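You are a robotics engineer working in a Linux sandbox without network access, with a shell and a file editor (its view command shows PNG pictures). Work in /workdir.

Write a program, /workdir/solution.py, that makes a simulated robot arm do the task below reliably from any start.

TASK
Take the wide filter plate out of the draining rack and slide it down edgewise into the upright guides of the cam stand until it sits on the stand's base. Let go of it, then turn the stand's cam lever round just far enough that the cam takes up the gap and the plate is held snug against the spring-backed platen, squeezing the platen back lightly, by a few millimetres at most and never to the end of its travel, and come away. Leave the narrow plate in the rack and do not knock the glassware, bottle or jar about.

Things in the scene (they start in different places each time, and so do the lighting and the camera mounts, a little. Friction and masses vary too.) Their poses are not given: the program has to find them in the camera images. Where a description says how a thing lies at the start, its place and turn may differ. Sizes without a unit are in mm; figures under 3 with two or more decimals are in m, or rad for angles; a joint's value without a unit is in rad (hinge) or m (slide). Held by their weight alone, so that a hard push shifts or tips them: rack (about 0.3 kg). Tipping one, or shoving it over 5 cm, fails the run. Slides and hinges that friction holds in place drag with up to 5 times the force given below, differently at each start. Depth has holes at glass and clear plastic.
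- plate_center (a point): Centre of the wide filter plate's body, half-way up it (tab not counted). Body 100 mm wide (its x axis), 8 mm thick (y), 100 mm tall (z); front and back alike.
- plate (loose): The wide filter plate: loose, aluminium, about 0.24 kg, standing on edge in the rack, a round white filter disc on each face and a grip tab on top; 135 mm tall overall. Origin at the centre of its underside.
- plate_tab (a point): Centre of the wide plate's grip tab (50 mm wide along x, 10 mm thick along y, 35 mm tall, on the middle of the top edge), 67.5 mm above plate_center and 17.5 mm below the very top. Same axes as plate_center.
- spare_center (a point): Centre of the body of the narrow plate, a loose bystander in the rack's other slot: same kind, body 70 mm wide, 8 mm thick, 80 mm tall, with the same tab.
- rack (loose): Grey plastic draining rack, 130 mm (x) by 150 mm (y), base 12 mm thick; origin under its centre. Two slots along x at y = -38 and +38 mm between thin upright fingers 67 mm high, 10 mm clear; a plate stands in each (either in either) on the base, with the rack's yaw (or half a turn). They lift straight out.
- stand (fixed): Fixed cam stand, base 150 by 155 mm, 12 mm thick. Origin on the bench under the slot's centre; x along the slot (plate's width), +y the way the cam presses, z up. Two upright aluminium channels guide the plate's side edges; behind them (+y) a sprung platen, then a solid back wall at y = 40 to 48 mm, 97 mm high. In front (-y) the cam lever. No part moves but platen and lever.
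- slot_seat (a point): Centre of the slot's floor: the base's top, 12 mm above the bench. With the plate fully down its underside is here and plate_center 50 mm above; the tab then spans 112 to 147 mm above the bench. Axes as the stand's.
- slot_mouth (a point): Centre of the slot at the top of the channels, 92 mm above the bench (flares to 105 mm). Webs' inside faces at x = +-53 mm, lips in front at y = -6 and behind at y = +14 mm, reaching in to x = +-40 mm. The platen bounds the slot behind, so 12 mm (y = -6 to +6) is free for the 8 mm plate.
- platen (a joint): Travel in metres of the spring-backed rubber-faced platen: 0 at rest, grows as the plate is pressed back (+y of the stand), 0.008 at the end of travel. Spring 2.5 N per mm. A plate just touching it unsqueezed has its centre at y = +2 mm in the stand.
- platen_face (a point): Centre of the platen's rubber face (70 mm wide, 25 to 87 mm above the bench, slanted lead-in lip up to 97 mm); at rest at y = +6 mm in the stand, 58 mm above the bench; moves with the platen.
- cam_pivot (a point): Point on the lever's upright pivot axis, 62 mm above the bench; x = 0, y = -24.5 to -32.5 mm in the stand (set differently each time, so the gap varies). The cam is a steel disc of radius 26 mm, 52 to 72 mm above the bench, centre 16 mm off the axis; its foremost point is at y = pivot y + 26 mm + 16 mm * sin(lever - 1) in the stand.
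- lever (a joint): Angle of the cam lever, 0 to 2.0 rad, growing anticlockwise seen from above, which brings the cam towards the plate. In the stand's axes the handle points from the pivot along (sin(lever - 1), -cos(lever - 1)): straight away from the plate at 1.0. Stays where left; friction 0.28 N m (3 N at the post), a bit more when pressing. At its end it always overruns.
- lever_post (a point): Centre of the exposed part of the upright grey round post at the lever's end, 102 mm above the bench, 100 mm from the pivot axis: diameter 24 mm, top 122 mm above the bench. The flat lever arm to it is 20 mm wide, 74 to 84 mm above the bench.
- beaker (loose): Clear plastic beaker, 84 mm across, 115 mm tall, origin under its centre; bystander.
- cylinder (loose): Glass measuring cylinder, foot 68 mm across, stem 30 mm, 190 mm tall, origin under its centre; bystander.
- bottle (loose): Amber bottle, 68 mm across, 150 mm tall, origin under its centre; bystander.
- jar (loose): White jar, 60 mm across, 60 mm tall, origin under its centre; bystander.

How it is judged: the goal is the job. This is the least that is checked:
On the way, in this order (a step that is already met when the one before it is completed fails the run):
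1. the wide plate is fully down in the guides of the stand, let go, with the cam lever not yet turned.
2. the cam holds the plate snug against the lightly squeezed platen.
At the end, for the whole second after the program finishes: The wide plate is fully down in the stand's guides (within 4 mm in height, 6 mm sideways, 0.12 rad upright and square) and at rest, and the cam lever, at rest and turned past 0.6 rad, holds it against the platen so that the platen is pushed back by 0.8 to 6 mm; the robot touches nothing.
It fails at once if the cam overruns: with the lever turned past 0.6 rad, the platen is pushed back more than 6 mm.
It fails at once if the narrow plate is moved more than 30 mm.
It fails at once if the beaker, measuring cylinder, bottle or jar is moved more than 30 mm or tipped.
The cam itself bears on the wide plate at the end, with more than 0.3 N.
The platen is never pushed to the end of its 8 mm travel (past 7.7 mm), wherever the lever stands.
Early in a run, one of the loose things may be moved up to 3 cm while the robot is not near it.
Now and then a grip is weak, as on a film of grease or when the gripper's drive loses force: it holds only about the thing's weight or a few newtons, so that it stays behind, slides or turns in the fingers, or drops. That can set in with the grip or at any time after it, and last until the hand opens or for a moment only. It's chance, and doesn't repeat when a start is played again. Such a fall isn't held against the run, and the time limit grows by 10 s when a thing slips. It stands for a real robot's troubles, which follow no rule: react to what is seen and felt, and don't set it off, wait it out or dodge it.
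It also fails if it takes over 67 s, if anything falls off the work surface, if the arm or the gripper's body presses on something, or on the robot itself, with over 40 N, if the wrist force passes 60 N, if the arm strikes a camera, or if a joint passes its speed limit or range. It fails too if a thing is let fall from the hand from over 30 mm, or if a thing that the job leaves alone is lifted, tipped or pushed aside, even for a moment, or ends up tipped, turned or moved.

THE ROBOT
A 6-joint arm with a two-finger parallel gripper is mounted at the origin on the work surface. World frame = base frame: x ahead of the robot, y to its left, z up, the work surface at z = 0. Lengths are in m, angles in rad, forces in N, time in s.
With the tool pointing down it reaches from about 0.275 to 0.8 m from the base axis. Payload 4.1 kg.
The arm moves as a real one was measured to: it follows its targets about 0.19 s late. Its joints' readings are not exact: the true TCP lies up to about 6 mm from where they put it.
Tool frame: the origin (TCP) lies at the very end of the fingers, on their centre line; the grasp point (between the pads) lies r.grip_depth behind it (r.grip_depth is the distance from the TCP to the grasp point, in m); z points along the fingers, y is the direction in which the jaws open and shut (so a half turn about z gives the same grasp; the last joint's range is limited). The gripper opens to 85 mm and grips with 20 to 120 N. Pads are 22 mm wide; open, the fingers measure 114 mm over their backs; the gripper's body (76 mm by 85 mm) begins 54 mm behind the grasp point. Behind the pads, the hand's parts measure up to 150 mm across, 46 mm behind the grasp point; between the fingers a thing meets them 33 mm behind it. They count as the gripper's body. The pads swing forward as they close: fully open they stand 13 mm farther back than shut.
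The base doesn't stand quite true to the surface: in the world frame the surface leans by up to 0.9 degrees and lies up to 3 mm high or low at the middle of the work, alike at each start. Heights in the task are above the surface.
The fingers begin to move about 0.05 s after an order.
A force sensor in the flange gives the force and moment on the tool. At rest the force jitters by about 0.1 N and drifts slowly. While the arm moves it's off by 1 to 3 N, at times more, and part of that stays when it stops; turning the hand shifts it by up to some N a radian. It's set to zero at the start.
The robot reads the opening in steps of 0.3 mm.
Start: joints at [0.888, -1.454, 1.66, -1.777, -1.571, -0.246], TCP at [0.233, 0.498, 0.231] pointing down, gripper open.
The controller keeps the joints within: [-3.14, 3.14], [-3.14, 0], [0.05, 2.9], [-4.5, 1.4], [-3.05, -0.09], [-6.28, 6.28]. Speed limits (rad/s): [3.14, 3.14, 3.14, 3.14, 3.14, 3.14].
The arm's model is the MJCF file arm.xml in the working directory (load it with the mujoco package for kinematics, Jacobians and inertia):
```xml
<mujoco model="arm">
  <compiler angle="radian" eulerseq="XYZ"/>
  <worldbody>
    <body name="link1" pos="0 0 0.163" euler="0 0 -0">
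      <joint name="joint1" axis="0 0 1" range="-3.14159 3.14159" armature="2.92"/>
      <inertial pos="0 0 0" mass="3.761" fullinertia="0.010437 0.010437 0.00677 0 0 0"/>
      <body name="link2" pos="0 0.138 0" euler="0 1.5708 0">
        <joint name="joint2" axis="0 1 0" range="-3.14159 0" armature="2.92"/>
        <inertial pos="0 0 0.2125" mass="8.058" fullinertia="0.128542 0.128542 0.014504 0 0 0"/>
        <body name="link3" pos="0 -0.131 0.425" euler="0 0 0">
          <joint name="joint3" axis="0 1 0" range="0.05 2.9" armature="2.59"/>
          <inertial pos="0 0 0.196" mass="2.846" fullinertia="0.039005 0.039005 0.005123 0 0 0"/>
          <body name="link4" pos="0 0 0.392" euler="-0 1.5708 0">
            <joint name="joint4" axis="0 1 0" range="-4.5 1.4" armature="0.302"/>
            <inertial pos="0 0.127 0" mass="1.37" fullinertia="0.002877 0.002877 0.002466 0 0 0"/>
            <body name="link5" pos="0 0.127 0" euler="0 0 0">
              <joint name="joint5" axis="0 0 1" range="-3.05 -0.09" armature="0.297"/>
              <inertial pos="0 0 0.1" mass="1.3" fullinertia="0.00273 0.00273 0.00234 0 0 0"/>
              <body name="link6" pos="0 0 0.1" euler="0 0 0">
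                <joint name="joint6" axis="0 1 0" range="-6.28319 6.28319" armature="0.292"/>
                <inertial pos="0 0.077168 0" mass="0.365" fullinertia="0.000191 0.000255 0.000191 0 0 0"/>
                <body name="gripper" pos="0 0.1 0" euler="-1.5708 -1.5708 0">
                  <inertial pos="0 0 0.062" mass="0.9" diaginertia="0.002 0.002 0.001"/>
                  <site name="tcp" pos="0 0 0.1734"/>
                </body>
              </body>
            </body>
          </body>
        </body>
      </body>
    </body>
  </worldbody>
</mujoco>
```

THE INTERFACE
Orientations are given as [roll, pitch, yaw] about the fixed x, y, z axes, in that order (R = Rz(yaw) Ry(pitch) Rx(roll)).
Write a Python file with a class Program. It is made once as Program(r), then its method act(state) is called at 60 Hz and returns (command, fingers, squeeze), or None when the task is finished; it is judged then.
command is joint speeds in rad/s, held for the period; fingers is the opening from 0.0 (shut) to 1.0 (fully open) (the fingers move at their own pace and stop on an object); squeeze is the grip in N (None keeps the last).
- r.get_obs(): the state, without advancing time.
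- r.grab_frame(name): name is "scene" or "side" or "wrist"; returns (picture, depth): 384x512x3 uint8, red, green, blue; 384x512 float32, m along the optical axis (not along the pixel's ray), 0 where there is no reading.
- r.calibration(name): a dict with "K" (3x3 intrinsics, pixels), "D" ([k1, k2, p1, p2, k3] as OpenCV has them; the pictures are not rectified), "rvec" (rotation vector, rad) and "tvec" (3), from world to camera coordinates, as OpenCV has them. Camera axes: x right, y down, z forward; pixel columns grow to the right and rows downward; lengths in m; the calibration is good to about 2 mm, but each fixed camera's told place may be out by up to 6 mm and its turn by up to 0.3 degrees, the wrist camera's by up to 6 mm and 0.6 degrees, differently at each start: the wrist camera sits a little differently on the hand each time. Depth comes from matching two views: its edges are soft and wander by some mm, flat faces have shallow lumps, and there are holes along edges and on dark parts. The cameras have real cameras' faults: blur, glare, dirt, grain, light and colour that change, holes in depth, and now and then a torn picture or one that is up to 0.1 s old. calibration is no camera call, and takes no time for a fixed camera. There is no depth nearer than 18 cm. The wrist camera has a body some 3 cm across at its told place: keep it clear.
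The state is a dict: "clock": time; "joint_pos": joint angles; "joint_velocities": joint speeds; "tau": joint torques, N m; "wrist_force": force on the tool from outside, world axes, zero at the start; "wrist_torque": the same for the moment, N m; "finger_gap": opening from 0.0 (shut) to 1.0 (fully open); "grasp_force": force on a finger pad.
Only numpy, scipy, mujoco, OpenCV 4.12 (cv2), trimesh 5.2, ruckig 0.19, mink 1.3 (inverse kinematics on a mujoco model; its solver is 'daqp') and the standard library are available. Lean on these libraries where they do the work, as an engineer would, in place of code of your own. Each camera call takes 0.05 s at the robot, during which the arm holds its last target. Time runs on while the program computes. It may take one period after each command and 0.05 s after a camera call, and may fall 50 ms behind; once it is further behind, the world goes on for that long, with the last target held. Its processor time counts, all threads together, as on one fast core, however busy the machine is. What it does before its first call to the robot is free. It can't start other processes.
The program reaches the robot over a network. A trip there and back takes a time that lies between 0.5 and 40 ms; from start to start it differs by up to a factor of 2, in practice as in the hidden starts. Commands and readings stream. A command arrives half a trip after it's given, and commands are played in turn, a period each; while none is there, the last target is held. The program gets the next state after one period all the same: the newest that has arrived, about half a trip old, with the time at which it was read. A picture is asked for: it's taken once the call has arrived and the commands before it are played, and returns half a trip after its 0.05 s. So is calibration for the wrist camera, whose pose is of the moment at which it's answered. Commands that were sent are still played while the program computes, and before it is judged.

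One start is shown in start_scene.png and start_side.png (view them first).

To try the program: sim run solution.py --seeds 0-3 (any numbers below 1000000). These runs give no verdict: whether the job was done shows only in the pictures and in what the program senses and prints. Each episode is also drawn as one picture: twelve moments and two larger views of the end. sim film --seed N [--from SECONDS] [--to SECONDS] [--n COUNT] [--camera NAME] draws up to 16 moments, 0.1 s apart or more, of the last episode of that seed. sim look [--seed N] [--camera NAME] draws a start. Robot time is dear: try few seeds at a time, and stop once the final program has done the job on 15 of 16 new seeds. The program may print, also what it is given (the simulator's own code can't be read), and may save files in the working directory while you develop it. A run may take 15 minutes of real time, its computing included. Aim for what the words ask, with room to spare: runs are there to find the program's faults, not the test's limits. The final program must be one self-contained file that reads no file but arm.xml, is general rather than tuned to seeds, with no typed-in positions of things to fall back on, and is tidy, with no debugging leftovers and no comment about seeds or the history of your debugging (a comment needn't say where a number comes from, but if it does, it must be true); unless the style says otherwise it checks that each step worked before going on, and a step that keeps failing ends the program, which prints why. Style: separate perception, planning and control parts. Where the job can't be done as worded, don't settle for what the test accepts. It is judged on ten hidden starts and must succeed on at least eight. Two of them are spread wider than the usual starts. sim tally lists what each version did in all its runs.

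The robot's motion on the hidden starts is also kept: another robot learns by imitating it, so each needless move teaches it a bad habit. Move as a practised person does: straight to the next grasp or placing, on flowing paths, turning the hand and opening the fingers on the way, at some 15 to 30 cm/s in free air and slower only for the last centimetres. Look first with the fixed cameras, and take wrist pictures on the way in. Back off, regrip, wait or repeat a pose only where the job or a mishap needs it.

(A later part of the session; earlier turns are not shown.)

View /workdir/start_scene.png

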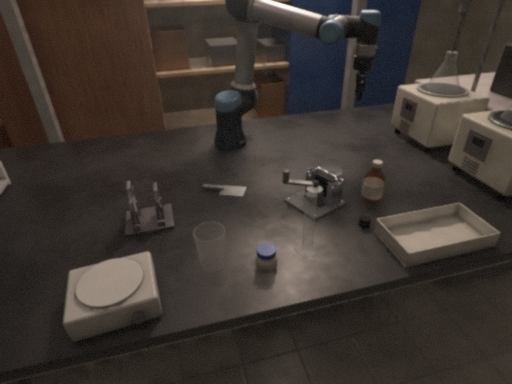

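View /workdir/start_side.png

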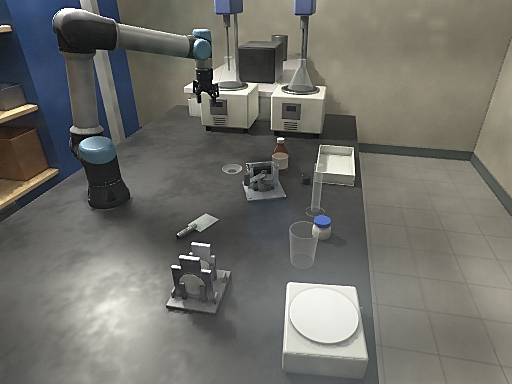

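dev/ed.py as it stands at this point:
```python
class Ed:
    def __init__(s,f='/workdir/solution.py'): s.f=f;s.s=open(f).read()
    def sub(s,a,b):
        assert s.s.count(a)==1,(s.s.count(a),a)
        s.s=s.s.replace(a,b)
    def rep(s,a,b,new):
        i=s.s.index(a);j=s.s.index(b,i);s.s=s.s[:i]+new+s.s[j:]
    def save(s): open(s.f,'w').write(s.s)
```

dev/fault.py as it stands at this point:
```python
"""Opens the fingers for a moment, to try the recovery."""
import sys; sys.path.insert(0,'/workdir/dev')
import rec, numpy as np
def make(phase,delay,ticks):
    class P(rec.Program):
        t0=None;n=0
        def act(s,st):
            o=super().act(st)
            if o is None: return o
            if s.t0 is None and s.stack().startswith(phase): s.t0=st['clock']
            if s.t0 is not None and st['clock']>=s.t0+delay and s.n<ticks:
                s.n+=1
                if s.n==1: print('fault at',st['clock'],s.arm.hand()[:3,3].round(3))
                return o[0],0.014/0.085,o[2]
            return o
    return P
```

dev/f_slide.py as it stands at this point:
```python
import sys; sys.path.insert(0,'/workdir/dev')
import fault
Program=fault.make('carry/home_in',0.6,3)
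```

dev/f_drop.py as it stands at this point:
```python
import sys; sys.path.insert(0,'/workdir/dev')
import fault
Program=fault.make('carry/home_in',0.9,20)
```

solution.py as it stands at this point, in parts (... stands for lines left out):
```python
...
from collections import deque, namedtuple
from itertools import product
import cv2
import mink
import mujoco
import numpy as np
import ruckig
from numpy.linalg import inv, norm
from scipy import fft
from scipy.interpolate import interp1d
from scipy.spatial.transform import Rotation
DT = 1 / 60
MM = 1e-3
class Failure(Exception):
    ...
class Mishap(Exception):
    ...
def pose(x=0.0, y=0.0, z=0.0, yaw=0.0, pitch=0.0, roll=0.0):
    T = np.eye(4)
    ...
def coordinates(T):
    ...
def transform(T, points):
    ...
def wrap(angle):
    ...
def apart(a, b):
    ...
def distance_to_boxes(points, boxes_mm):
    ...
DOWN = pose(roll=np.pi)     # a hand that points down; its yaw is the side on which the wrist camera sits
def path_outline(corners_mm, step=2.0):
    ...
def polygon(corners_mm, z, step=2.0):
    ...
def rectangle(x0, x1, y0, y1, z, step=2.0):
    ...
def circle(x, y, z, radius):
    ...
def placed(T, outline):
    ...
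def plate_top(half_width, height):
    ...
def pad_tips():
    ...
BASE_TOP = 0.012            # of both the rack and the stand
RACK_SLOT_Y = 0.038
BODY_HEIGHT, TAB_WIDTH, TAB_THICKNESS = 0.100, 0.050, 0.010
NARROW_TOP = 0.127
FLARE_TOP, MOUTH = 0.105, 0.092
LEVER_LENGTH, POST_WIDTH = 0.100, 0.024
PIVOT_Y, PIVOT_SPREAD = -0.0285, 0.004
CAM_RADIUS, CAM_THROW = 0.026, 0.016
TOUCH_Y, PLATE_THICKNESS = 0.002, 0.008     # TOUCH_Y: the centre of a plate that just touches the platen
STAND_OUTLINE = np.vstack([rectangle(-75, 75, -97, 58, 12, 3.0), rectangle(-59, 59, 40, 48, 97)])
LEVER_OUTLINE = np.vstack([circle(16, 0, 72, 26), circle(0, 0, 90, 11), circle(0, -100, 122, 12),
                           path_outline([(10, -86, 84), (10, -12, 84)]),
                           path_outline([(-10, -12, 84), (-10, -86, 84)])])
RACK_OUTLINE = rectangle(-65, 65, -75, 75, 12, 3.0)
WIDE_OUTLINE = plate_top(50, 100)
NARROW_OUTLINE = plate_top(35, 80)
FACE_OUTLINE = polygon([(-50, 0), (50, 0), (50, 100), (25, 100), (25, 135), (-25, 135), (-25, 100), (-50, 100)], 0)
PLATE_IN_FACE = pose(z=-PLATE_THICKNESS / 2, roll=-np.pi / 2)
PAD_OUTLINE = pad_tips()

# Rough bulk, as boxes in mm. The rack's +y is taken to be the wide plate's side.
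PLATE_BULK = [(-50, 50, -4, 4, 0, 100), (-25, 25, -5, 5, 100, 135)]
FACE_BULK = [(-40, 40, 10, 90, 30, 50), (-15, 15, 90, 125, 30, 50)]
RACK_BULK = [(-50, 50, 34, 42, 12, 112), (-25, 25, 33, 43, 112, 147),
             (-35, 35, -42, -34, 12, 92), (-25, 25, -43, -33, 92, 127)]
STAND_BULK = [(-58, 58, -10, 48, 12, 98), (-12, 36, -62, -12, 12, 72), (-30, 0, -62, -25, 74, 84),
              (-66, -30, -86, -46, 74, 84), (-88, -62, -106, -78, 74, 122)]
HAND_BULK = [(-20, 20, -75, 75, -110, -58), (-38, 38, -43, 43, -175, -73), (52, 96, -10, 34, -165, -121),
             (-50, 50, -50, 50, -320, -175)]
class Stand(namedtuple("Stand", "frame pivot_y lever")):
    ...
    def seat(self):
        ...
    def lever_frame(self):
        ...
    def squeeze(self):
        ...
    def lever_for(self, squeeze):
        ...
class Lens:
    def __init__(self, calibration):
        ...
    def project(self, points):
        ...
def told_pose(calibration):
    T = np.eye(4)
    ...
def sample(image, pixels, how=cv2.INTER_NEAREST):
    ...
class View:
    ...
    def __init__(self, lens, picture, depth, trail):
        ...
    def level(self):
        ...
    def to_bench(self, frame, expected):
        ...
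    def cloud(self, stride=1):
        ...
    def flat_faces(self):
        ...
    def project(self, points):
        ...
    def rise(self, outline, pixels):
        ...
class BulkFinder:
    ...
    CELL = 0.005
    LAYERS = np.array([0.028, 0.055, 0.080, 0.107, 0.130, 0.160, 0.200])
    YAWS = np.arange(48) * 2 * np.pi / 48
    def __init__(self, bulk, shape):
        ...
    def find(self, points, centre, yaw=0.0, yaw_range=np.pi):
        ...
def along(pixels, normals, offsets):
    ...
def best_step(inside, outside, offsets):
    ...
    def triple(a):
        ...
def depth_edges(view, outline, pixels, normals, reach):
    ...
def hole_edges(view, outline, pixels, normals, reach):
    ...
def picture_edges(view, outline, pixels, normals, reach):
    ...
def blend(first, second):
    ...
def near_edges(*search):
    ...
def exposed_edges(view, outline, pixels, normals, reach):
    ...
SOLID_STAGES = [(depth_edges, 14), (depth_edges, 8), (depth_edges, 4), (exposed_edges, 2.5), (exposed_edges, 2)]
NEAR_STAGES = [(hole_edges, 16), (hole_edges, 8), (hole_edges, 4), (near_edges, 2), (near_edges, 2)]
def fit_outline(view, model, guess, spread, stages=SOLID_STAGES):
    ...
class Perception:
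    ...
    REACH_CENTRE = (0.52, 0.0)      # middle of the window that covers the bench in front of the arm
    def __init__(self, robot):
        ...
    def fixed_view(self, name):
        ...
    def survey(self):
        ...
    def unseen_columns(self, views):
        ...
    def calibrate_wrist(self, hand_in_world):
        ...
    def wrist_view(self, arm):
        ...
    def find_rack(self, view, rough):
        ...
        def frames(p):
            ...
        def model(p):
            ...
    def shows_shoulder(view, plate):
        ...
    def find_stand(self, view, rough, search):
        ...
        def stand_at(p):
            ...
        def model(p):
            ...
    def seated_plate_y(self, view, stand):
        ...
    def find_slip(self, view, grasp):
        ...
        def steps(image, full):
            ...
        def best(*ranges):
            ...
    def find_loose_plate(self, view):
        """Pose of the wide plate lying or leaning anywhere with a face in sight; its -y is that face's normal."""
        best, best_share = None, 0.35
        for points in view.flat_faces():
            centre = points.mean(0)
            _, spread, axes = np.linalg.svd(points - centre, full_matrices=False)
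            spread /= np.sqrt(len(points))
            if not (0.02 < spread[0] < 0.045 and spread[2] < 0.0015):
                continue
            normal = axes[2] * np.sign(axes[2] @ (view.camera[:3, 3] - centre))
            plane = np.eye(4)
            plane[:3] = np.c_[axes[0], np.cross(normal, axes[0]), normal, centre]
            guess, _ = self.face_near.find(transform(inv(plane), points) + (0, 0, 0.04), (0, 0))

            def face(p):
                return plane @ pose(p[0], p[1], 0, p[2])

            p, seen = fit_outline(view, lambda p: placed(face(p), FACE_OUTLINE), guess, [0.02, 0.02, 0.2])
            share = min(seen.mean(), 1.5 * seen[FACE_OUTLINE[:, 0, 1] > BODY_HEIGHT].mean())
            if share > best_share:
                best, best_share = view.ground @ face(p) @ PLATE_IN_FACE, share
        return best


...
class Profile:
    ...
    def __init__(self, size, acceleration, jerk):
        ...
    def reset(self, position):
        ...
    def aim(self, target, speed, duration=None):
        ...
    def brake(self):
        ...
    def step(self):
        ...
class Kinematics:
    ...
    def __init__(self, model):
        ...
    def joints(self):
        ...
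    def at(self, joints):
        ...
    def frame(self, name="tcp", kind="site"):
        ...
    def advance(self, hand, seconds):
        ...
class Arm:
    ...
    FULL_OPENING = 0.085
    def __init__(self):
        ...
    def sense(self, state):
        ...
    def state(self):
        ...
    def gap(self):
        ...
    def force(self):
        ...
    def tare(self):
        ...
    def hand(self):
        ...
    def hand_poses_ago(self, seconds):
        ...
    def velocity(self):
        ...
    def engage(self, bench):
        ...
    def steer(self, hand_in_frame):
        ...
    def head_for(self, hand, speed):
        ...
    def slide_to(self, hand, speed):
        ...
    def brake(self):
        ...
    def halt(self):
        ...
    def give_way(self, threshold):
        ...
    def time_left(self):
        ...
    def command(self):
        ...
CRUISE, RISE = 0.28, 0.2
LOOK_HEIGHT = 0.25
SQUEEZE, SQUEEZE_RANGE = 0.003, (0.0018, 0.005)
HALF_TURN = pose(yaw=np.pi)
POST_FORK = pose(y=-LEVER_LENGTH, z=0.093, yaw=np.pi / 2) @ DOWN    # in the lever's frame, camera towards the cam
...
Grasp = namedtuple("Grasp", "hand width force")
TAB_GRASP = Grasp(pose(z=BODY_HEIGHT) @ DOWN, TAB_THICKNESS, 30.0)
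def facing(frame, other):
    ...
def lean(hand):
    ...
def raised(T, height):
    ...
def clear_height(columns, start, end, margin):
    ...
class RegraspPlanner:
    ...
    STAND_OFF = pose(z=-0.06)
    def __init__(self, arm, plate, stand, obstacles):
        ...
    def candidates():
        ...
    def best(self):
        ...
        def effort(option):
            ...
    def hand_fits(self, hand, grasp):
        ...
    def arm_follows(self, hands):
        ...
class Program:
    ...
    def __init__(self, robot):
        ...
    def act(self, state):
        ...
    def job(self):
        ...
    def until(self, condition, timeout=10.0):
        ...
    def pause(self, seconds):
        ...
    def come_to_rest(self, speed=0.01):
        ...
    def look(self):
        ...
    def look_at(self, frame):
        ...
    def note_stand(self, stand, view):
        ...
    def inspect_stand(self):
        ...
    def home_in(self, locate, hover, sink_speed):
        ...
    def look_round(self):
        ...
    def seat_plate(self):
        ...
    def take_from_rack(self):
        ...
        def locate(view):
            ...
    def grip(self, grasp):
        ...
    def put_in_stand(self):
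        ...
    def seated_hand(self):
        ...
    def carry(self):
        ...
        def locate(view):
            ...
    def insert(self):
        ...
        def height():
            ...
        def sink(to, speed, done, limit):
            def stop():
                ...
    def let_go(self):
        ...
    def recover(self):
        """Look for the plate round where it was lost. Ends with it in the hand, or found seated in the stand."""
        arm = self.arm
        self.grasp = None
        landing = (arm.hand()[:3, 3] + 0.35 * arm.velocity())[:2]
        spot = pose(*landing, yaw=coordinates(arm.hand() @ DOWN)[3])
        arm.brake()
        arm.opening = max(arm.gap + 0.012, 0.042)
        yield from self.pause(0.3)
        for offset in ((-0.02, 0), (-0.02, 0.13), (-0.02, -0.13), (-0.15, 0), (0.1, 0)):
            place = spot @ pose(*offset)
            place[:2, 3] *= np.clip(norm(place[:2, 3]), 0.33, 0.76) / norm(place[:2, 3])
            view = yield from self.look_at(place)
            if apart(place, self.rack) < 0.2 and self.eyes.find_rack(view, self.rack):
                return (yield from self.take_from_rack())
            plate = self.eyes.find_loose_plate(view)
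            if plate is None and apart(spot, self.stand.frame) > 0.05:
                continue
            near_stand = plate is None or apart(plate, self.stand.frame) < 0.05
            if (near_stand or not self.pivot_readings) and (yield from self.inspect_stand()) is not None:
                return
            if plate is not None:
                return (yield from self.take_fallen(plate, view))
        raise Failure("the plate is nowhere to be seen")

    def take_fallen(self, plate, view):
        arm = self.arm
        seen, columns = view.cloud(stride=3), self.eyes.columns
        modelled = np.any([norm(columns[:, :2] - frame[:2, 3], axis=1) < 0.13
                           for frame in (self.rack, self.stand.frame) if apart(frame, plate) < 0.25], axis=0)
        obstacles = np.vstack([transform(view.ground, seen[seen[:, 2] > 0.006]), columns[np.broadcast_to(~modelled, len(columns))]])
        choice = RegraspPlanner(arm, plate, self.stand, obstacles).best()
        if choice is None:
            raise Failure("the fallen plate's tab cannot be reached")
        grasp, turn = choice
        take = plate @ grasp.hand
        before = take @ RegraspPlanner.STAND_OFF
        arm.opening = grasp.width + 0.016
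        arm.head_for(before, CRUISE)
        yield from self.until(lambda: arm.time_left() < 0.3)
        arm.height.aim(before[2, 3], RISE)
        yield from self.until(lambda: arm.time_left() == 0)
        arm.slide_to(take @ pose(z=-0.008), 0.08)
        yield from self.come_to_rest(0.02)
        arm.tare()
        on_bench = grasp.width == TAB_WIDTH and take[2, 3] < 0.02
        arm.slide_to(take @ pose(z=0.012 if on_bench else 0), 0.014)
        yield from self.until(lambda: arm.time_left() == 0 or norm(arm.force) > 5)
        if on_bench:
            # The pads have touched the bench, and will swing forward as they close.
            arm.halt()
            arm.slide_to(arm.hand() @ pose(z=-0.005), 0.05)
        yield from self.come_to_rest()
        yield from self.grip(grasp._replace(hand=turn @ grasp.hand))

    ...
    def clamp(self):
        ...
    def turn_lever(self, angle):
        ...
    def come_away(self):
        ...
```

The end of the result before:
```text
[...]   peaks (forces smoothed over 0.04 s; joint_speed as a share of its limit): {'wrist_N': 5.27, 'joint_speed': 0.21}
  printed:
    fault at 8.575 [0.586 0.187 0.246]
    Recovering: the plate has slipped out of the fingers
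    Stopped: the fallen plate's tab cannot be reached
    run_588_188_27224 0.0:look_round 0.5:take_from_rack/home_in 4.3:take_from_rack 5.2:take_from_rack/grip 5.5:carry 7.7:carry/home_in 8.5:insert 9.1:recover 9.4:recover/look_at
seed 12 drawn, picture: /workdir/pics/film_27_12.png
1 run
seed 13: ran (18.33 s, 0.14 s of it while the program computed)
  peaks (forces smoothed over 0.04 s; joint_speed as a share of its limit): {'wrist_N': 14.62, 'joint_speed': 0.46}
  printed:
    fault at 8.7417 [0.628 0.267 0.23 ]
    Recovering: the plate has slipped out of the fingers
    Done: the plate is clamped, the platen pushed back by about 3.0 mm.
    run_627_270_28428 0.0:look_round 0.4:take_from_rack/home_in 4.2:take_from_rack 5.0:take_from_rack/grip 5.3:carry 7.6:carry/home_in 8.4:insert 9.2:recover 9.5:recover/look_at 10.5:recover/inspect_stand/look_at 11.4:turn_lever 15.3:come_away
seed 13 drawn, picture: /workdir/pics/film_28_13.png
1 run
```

```bash
cd /workdir; python dev/show.py 24359 9.3 10.6 2; python dev/show.py 27224
```

View /workdir/pics/a.png

View /workdir/pics/film_27_12.png

```text
0.00 calibrate_wrist  True cpu 0.065
0.00 survey  ([ 505.  -265.     0.  3010.7    0.     0. ], [590. 135.   0.   0.   0.   0.]) cpu 0.391
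3.78 find_rack drift 24.6 0.1 ([ 505.  -264.8    1.8 3018.8    7.1    6.1], [ 500.8 -302.3   14.  3010.1    7.2    6.1]) cpu 0.036
4.22 find_rack drift 2.1 4.6 ([ 506.4 -271.3    1.6 3018.8    6.9    6.4], [ 501.6 -309.    13.8 3014.2    6.9    6.3]) cpu 0.036
7.63 find_rack drift 0.5 1.0 ([ 506.1 -271.2    1.6 3021.5    6.9    6.6], [ 501.8 -308.7   13.8 3015.1    7.     6.6]) cpu 0.024
8.02 find_rack drift 2.6 0.2 ([ 506.4 -271.     1.8 3020.6    7.     6.7], [ 502.3 -308.4   14.  3015.     7.     6.6]) cpu 0.032
8.45 find_rack drift 2.0 4.5 ([ 506.5 -271.4    1.7 3018.4    6.9    6.7], [ 501.8 -308.7   14.  3013.8    7.     6.7]) cpu 0.024
11.52 find_rack drift 1.0 0.0 ([ 506.7 -271.1    1.7 3020.1    7.2    6.8], [ 502.8 -308.2   14.  3012.6    7.2    6.7]) cpu 0.044
11.89 find_rack drift 2.3 0.2 ([ 506.4 -271.2    1.8 3021.9    7.     6.8], [ 502.4 -308.    14.  3017.3    7.     6.7]) cpu 0.028
12.32 find_rack drift 2.1 4.2 ([ 506.3 -271.4    1.9 3021.8    7.     6.7], [ 502.2 -308.2   14.1 3017.3    7.     6.6]) cpu 0.056
16.39 find_slip drift 24.6 0.0 None cpu 0.004
16.39 find_stand drift 24.6 0.0 (([591.  132.2   0.8 -46.3 -10.2  -1.4], -30.6, 267.0), None) cpu 0.028
16.88 find_slip drift 0.3 4.7 None cpu 0.004
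16.88 find_stand drift 0.3 4.7 (([592.1 132.2   0.8 -45.8 -10.5  -0.9], -30.8, 262.4), None) cpu 0.040
20.26 find_stand drift 2.5 11.0 (([591.1 131.3   0.9 -48.3 -10.6  -0.9], -30.8, 269.2), 0.5) cpu 0.020
25.27 find_stand drift 0.1 4.2 (([586.5 130.7   0.8 -49.9  -5.4  -7.9], -31.2, 1400.8), 4.4) cpu 0.024
9.32 take_from_rack [ 501.4 -308.2  143.  -127.8] [ -0.2   0.2 -26.3] F [ 1.2  0.5 -1.7] M [-0.5  0.3  0. ] gap 41.9 g 0
9.35 take_from_rack [ 501.4 -308.1  138.3 -127.8] [ -0.2   0.2 -23.1] F [ 1.5  0.5 -0.8] M [-0.5  0.3  0.1] gap 41.9 g 0
9.38 take_from_rack [ 501.4 -308.1  133.9 -127.8] [ -0.1   0.1 -19.5] F [ 0.7  0.1 -0.1] M [-0.3  0.3  0. ] gap 41.9 g 0
9.42 take_from_rack [ 501.3 -308.1  129.8 -127.8] [ -0.1   0.1 -15.8] F [0.9 0.5 0.3] M [-0.5  0.4 -0. ] gap 41.9 g 0
9.45 take_from_rack [ 501.3 -308.   126.3 -127.8] [ -0.1   0.1 -12.3] F [ 1.2  0.8 -1.1] M [-0.5  0.3 -0.1] gap 41.9 g 0
9.48 from_rack/grip [ 501.2 -308.   123.3 -127.8] [-0.   0.  -9.4] F [ 1.1 -0.6 -1.3] M [-0.3  0.3  0.1] gap 41.9 g 0
9.52 from_rack/grip [ 501.2 -308.   120.9 -127.8] [ 0.   0.  -6.9] F [ 0.6  1.2 -0. ] M [-0.4  0.2 -0.1] gap 41.9 g 0
9.55 from_rack/grip [ 501.2 -307.9  119.  -127.8] [ 0. -0. -5.] F [ 0.7  1.7 -0.4] M [-0.4  0.2 -0. ] gap 41.6 g 0
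9.58 from_rack/grip [ 501.2 -307.9  117.6 -127.8] [ 0.  -0.  -3.6] F [ 1.1  1.3 -0.5] M [-0.5  0.2 -0. ] gap 37.2 g 0
9.62 from_rack/grip [ 501.2 -308.   116.6 -127.8] [ 0.   0.  -2.6] F [ 0.9  1.5 -0.2] M [-0.4  0.2 -0.1] gap 32.5 g 0
9.65 from_rack/grip [ 501.2 -307.9  115.8 -127.8] [ 0.  -0.  -1.8] F [ 1.   1.9 -0.2] M [-0.4  0.2 -0.1] gap 27.5 g 0
9.68 from_rack/grip [ 501.2 -307.9  115.3 -127.8] [ 0.  -0.  -1.3] F [1.4 1.8 0.2] M [-0.5  0.2 -0.1] gap 22.5 g 0
9.72 from_rack/grip [ 501.2 -308.   114.9 -127.9] [ 0.  -0.  -0.9] F [1.4 1.4 0.7] M [-0.5  0.3 -0.1] gap 17.5 g 0
9.75 from_rack/grip [ 501.2 -308.   114.6 -127.8] [ 0.  -0.  -0.6] F [1.2 1.1 0.5] M [-0.5  0.3 -0.1] gap 12.5 g 0
9.78 carry [ 501.2 -308.1  114.6 -127.8] [-0.   0.1 -0.6] F [1.5 0.7 1.6] M [-0.3 -2.  -0.1] gap 9.7 g 32
9.82 carry [ 501.3 -308.1  114.5 -127.9] [-0.1  0.1 -0.4] F [-0.4  2.   5.3] M [ 1.2  3.6 -0.1] gap 9.7 g 33
9.85 carry [ 501.3 -308.1  114.5 -127.8] [-0.1  0.1 -0.1] F [-0.3  2.1  6.3] M [ 1.8  4.5 -0.1] gap 9.7 g 33
9.88 carry [ 501.3 -308.1  114.5 -127.8] [-0.1  0.1  0.8] F [-0.4  2.1  6.5] M [ 2.2  4.9 -0.2] gap 9.7 g 33
9.92 carry [ 501.3 -308.1  114.5 -127.8] [-0.1  0.1  2.3] F [-0.3  2.1  6.3] M [ 2.2  4.9 -0.2] gap 9.7 g 33
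9.95 carry [ 501.3 -308.1  114.6 -127.8] [-0.1  0.1  4.5] F [-0.   1.9  4.7] M [ 1.   3.6 -0.2] gap 9.7 g 33
9.98 carry [ 501.3 -308.1  114.6 -127.9] [-0.   0.1  7.5] F [ 1.1  0.8 -0.3] M [-2.4 -0.3 -0.1] gap 9.7 g 32
10.02 carry [ 501.2 -308.   114.7 -127.8] [ 0.   0.  11.2] F [ 0.5  1.1 -2.8] M [-2.   0.1  0.1] gap 9.7 g 32
10.05 carry [ 501.1 -307.9  115.2 -127.9] [ 0.1 -0.1 15.3] F [ 0.4  0.7 -3.4] M [-2.9  0.4  0. ] gap 9.7 g 32
10.08 carry [ 501.  -307.9  116.2 -127.8] [ 0.2 -0.1 19.6] F [ 0.3 -0.1 -3.1] M [-2.8  0.4  0.1] gap 9.7 g 31
10.12 carry [ 501.  -307.9  117.8 -127.8] [ 0.2 -0.1 24. ] F [ 0.5  0.5 -2.7] M [-2.6  0.5  0.2] gap 9.7 g 23
10.15 carry [ 501.  -307.9  120.  -127.9] [ 0.2 -0.1 28.2] F [ 1.   0.3 -2.6] M [-2.1  0.3  0.2] gap 9.7 g 21
10.18 carry [ 501.1 -307.9  122.8 -127.8] [ 0.2 -0.1 31.9] F [ 0.2  0.6 -2.5] M [-1.9  0.2  0. ] gap 9.7 g 17
10.22 carry [ 501.1 -307.9  126.3 -127.8] [ 0.1 -0.1 35.1] F [ 0.6  0.9 -2.8] M [-1.3  0.3  0.1] gap 9.7 g 15
10.25 carry [ 501.1 -307.9  130.5 -127.8] [ 0.1 -0.  37.6] F [-0.1 -0.3 -1.8] M [-0.8  0.1  0.1] gap 9.7 g 13
10.28 carry [ 501.2 -307.9  135.2 -127.8] [ 0.  -0.  39.5] F [ 0.4  0.9 -1.4] M [-0.4  0.1 -0. ] gap 9.7 g 11
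10.32 carry [ 501.2 -308.   140.5 -127.8] [-0.  0. 41.] F [ 0.4  0.6 -1.7] M [-0.2  0.1  0.1] gap 9.4 g 12
10.35 carry [ 501.3 -308.   146.1 -127.8] [-0.1  0.1 42. ] F [ 2.   0.9 -3.1] M [-0.2 -0.1 -0.2] gap 9.1 g 17
10.38 carry [ 501.3 -308.1  152.  -127.8] [-0.1  0.1 42.8] F [ 2.8  0.9 -0.9] M [-0.3 -0.1 -0.2] gap 5.9 g 0
10.42 recover [ 501.4 -308.2  158.1 -127.8] [-0.2  0.2 43.3] F [ 2.6  0.3 -1.5] M [-0.2 -0.1 -0. ] gap 0.9 g 0
10.45 recover [ 501.5 -308.2  164.5 -127.8] [-0.3  0.3 43.7] F [ 2.3 -0.6 -2. ] M [-0.2 -0.  -0. ] gap 0.0 g 0
10.48 recover [ 501.5 -308.2  170.9 -127.8] [-0.3  0.3 43.9] F [ 2.5 -0.1 -1.1] M [-0.2  0.1 -0. ] gap 0.6 g 0
10.52 recover [ 501.5 -308.3  177.4 -127.8] [-0.3  0.3 43.8] F [ 1.7 -0.3 -0.7] M [-0.2  0.1 -0.1] gap 4.7 g 0
10.55 recover [ 501.6 -308.3  183.9 -127.8] [-0.3  0.3 43. ] F [ 1.7  0.4 -0.7] M [-0.2 -0.1 -0. ] gap 9.7 g 0
10.58 recover [ 501.6 -308.3  190.5 -127.8] [-0.4  0.3 41.6] F [ 1.5  1.1 -1.1] M [-0.3  0.1 -0. ] gap 14.4 g 0
0.00 calibrate_wrist  True cpu 0.066
0.00 survey  ([ 605.  -240.     0.   261.8    0.     0. ], [585. 190.   0.   0.   0.   0.]) cpu 0.507
3.71 find_rack drift 24.7 0.1 ([ 609.  -238.     4.9  224.4   -2.9   -2.2], [ 600.5 -201.4   16.8  216.4   -2.9   -2.2]) cpu 0.028
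4.22 find_rack drift 2.5 6.1 ([ 609.5 -240.6    5.   226.    -2.8   -2.4], [ 601.1 -204.    16.9  223.2   -2.8   -2.4]) cpu 0.024
8.04 find_slip drift 22.9 0.0 None cpu 0.004
8.04 find_stand drift 22.9 0.0 (([587.6 187.3   5.3 -29.5  -6.8   3.5], -30.7, 296.3), None) cpu 0.028
8.54 find_slip drift 0.2 5.1 None cpu 0.004
8.54 find_stand drift 0.2 5.1 (([588.4 188.2   5.1 -33.2  -7.2   4.2], -30.6, 295.5), None) cpu 0.044
10.32 find_loose_plate drift 0.3 1.0 [  546.7  -230.     11.8 -1338.1   -10.9 -1561. ] cpu 0.056
```

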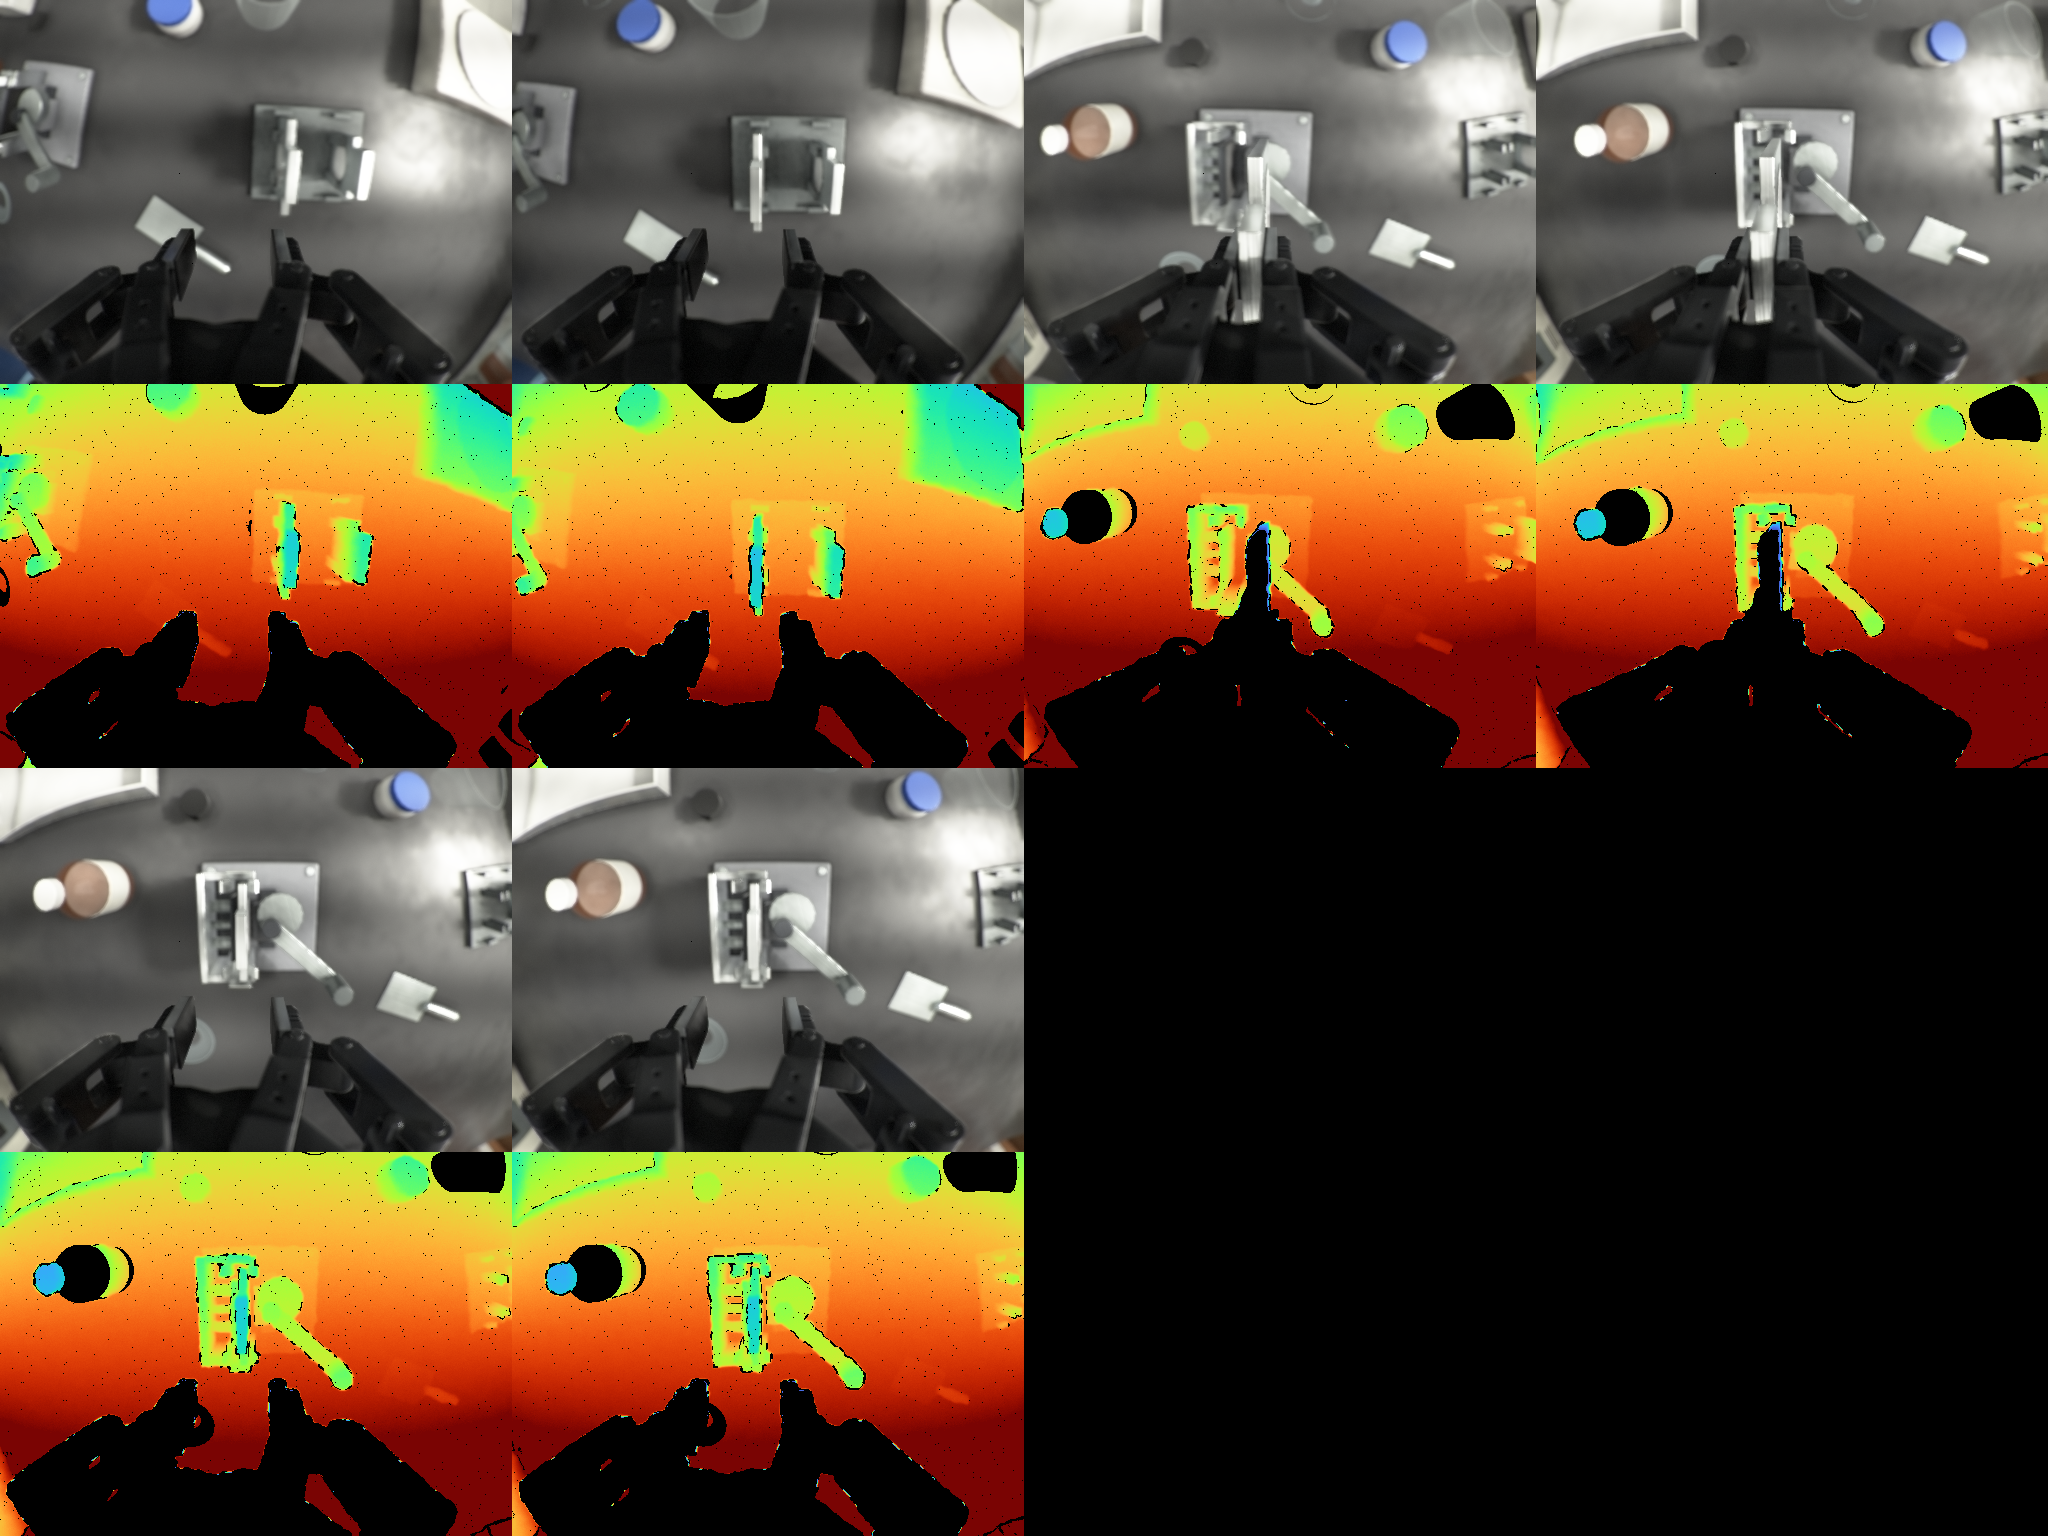

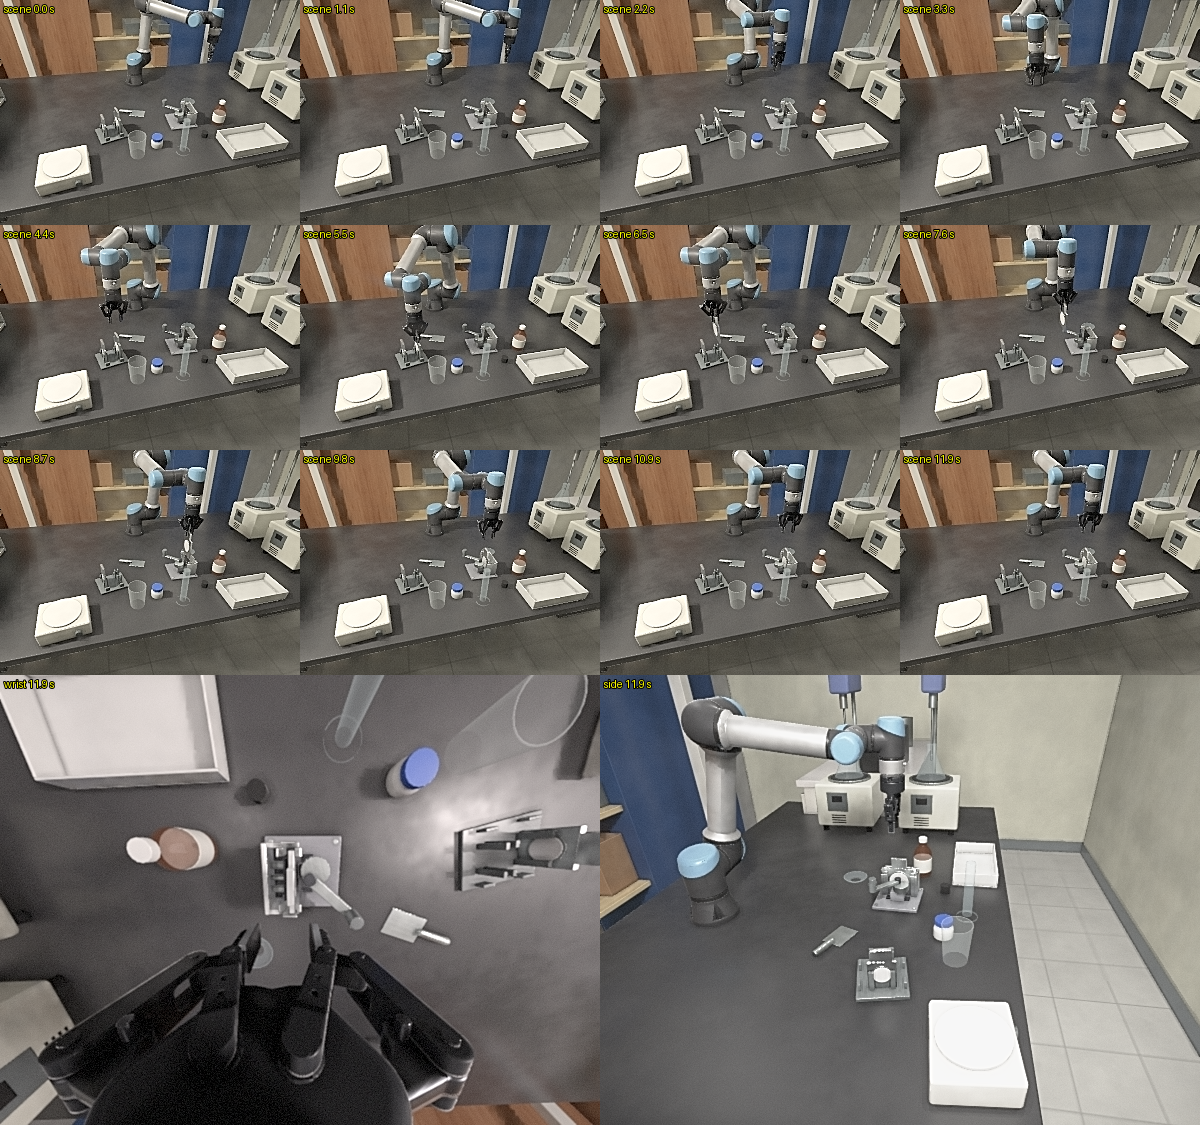

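```bash
cd /workdir; python - <<'E'
import sys;sys.path.insert(0,'dev')
from ed import Ed
e=Ed()
e.sub("if not (0.02 < spread[0] < 0.045 and spread[2] < 0.0015):","if not (0.02 < spread[0] < 0.045 and spread[2] < 0.0015 and norm(centre[:2] - view.camera[:2, 3]) < 0.27):")
e.sub("""            if share > best_share:
""","""            inside = placed(face(p), FACE_INSIDE)
            filled = np.mean(np.abs(view.rise(inside, view.project(inside[:, 0])[:, None])) < 0.003)
            if share > best_share and filled > 0.75:
""")
e.sub("PLATE_IN_FACE =","FACE_INSIDE = np.vstack([rectangle(-42, 42, 8, 92, 0), rectangle(-18, 18, 30, 127, 0)])\nPLATE_IN_FACE =")
e.rep("        for offset in ((-0.02, 0)","    def take_fallen","""        if apart(spot, self.stand.frame) < 0.06 and (yield from self.inspect_stand()) is not None:
            return
        for offset in ((-0.02, 0), (-0.02, 0.13), (-0.02, -0.13), (-0.15, 0), (0.1, 0)):
            place = spot @ pose(*offset)
            place[:2, 3] *= np.clip(norm(place[:2, 3]), 0.33, 0.76) / norm(place[:2, 3])
            view = yield from self.look_at(place)
            if apart(place, self.rack) < 0.2 and self.eyes.find_rack(view, self.rack):
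                return (yield from self.take_from_rack())
            plate = self.eyes.find_loose_plate(view)
            if plate is not None:
                if not self.pivot_readings:
                    yield from self.inspect_stand()
                return (yield from self.take_fallen(plate, view))
        if (yield from self.inspect_stand()) is None:
            raise Failure("the plate is nowhere to be seen")

""")
e.save()
E
cat >> dev/fault.py <<'E'
def misgrip(dz,pitch):
    S=rec.S
    class P(rec.Program):
        def __init__(s,r):
            super().__init__(r);f=s.eyes.find_rack
            def g(*a):
                o=f(*a);return o and (o[0],S.facing(o[1],s.stand.frame)@S.pose(z=.118+dz,pitch=pitch)@S.pose(z=-.118))
            s.eyes.find_rack=g
    return P
E
mk(){ printf "import sys; sys.path.insert(0,'/workdir/dev')\nimport fault\nProgram=fault.$2\n" > dev/f_$1.py; }
mk drop "make('carry',1.35,20)"; mk slide "misgrip(.018,0.)"; mk turn "misgrip(.008,.12)"
sim run dev/f_drop.py --seeds 14-16;  sim run dev/f_slide.py --seeds 17| grep -v drawn;sim run dev/f_turn.py --seeds 0| grep -v drawn
```

```text
seed 14: ran (18.74 s, 0.1 s of it while the program computed)
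  peaks (forces smoothed over 0.04 s; joint_speed as a share of its limit): {'wrist_N': 6.55, 'joint_speed': 0.25}
  printed:
    fault at 6.85 [ 0.476 -0.249  0.258]
    Recovering: the plate has slipped out of the fingers
    Stopped: the fallen plate's tab cannot be reached
    run_660_234_29809 0.0:look_round 0.4:take_from_rack/home_in 4.1:take_from_rack 5.2:take_from_rack/grip 5.5:carry 7.3:recover 7.7:recover/look_at 15.3:recover/inspect_stand/look_at
seed 15: ran (45.57 s, 0.37 s of it while the program computed)
  peaks (forces smoothed over 0.04 s; joint_speed as a share of its limit): {'wrist_N': 20.14, 'joint_speed': 0.49}
  printed:
    fault at 7.3333 [ 0.496 -0.352  0.259]
    Recovering: the plate has slipped out of the fingers
    Recovering: the plate has slipped out of the fingers
    Done: the plate is clamped, the platen pushed back by about 3.0 mm.
    run_584_273_29808 0.0:look_round 0.4:take_from_rack/home_in 4.8:take_from_rack 5.7:take_from_rack/grip 6.0:carry 7.8:recover 8.1:recover/look_at 9.2:recover/inspect_stand/look_at 11.6:recover/take_fallen 17.5:recover/take_fallen/grip 17.7:carry 18.3:recover 18.6:recover/look_at 20.6:recover/take_fallen 25.9:recover/take_fallen/grip 26.1:carry 31.6:insert 35.5:let_go 35.6:let_go/inspect_stand/look_at 38.0:turn_lever 42.4:come_away
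seed 16: ran (15.63 s, 0.35 s of it while the program computed)
  peaks (forces smoothed over 0.04 s; joint_speed as a share of its limit): {'wrist_N': 8.73, 'joint_speed': 0.3}
  printed:
    fault at 6.5833 [ 0.505 -0.126  0.256]
    Recovering: the plate has slipped out of the fingers
    Stopped: the fallen plate's tab cannot be reached
    run_637_83_29811 0.0:look_round 0.4:take_from_rack/home_in 4.0:take_from_rack 4.9:take_from_rack/grip 5.2:carry 7.0:carry/home_in 7.1:recover 7.4:recover/inspect_stand/look_at 8.3:recover/look_at
seed 14 drawn, picture: /workdir/pics/film_31_14.png
seed 15 drawn, picture: /workdir/pics/film_31_15.png
seed 16 drawn, picture: /workdir/pics/film_31_16.png
3 run
seed 17: stopped at 11.44 s: the force at the wrist passed 60 N (11.44 s, 0.28 s of it while the program computed)
  peaks (forces smoothed over 0.04 s; joint_speed as a share of its limit): {'wrist_N': 63.68, 'joint_speed': 0.26}
1 run
seed 0: ran (15.23 s, 0.82 s of it while the program computed)
  peaks (forces smoothed over 0.04 s; joint_speed as a share of its limit): {'wrist_N': 60.24, 'joint_speed': 0.22}
  printed:
    Recovering: the plate caught on the guides
    Recovering: the plate caught on the guides
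    Recovering: the plate caught on the guides
    Stopped: the plate keeps catching on the guides
    run_672_45_2453 0.0:look_round 0.7:take_from_rack/home_in 4.2:take_from_rack 5.1:take_from_rack/grip 5.4:carry 7.5:carry/home_in 8.7:insert 9.8:carry 10.1:carry/home_in 11.9:insert 12.5:carry 12.8:carry/home_in 13.6:insert
1 run
```

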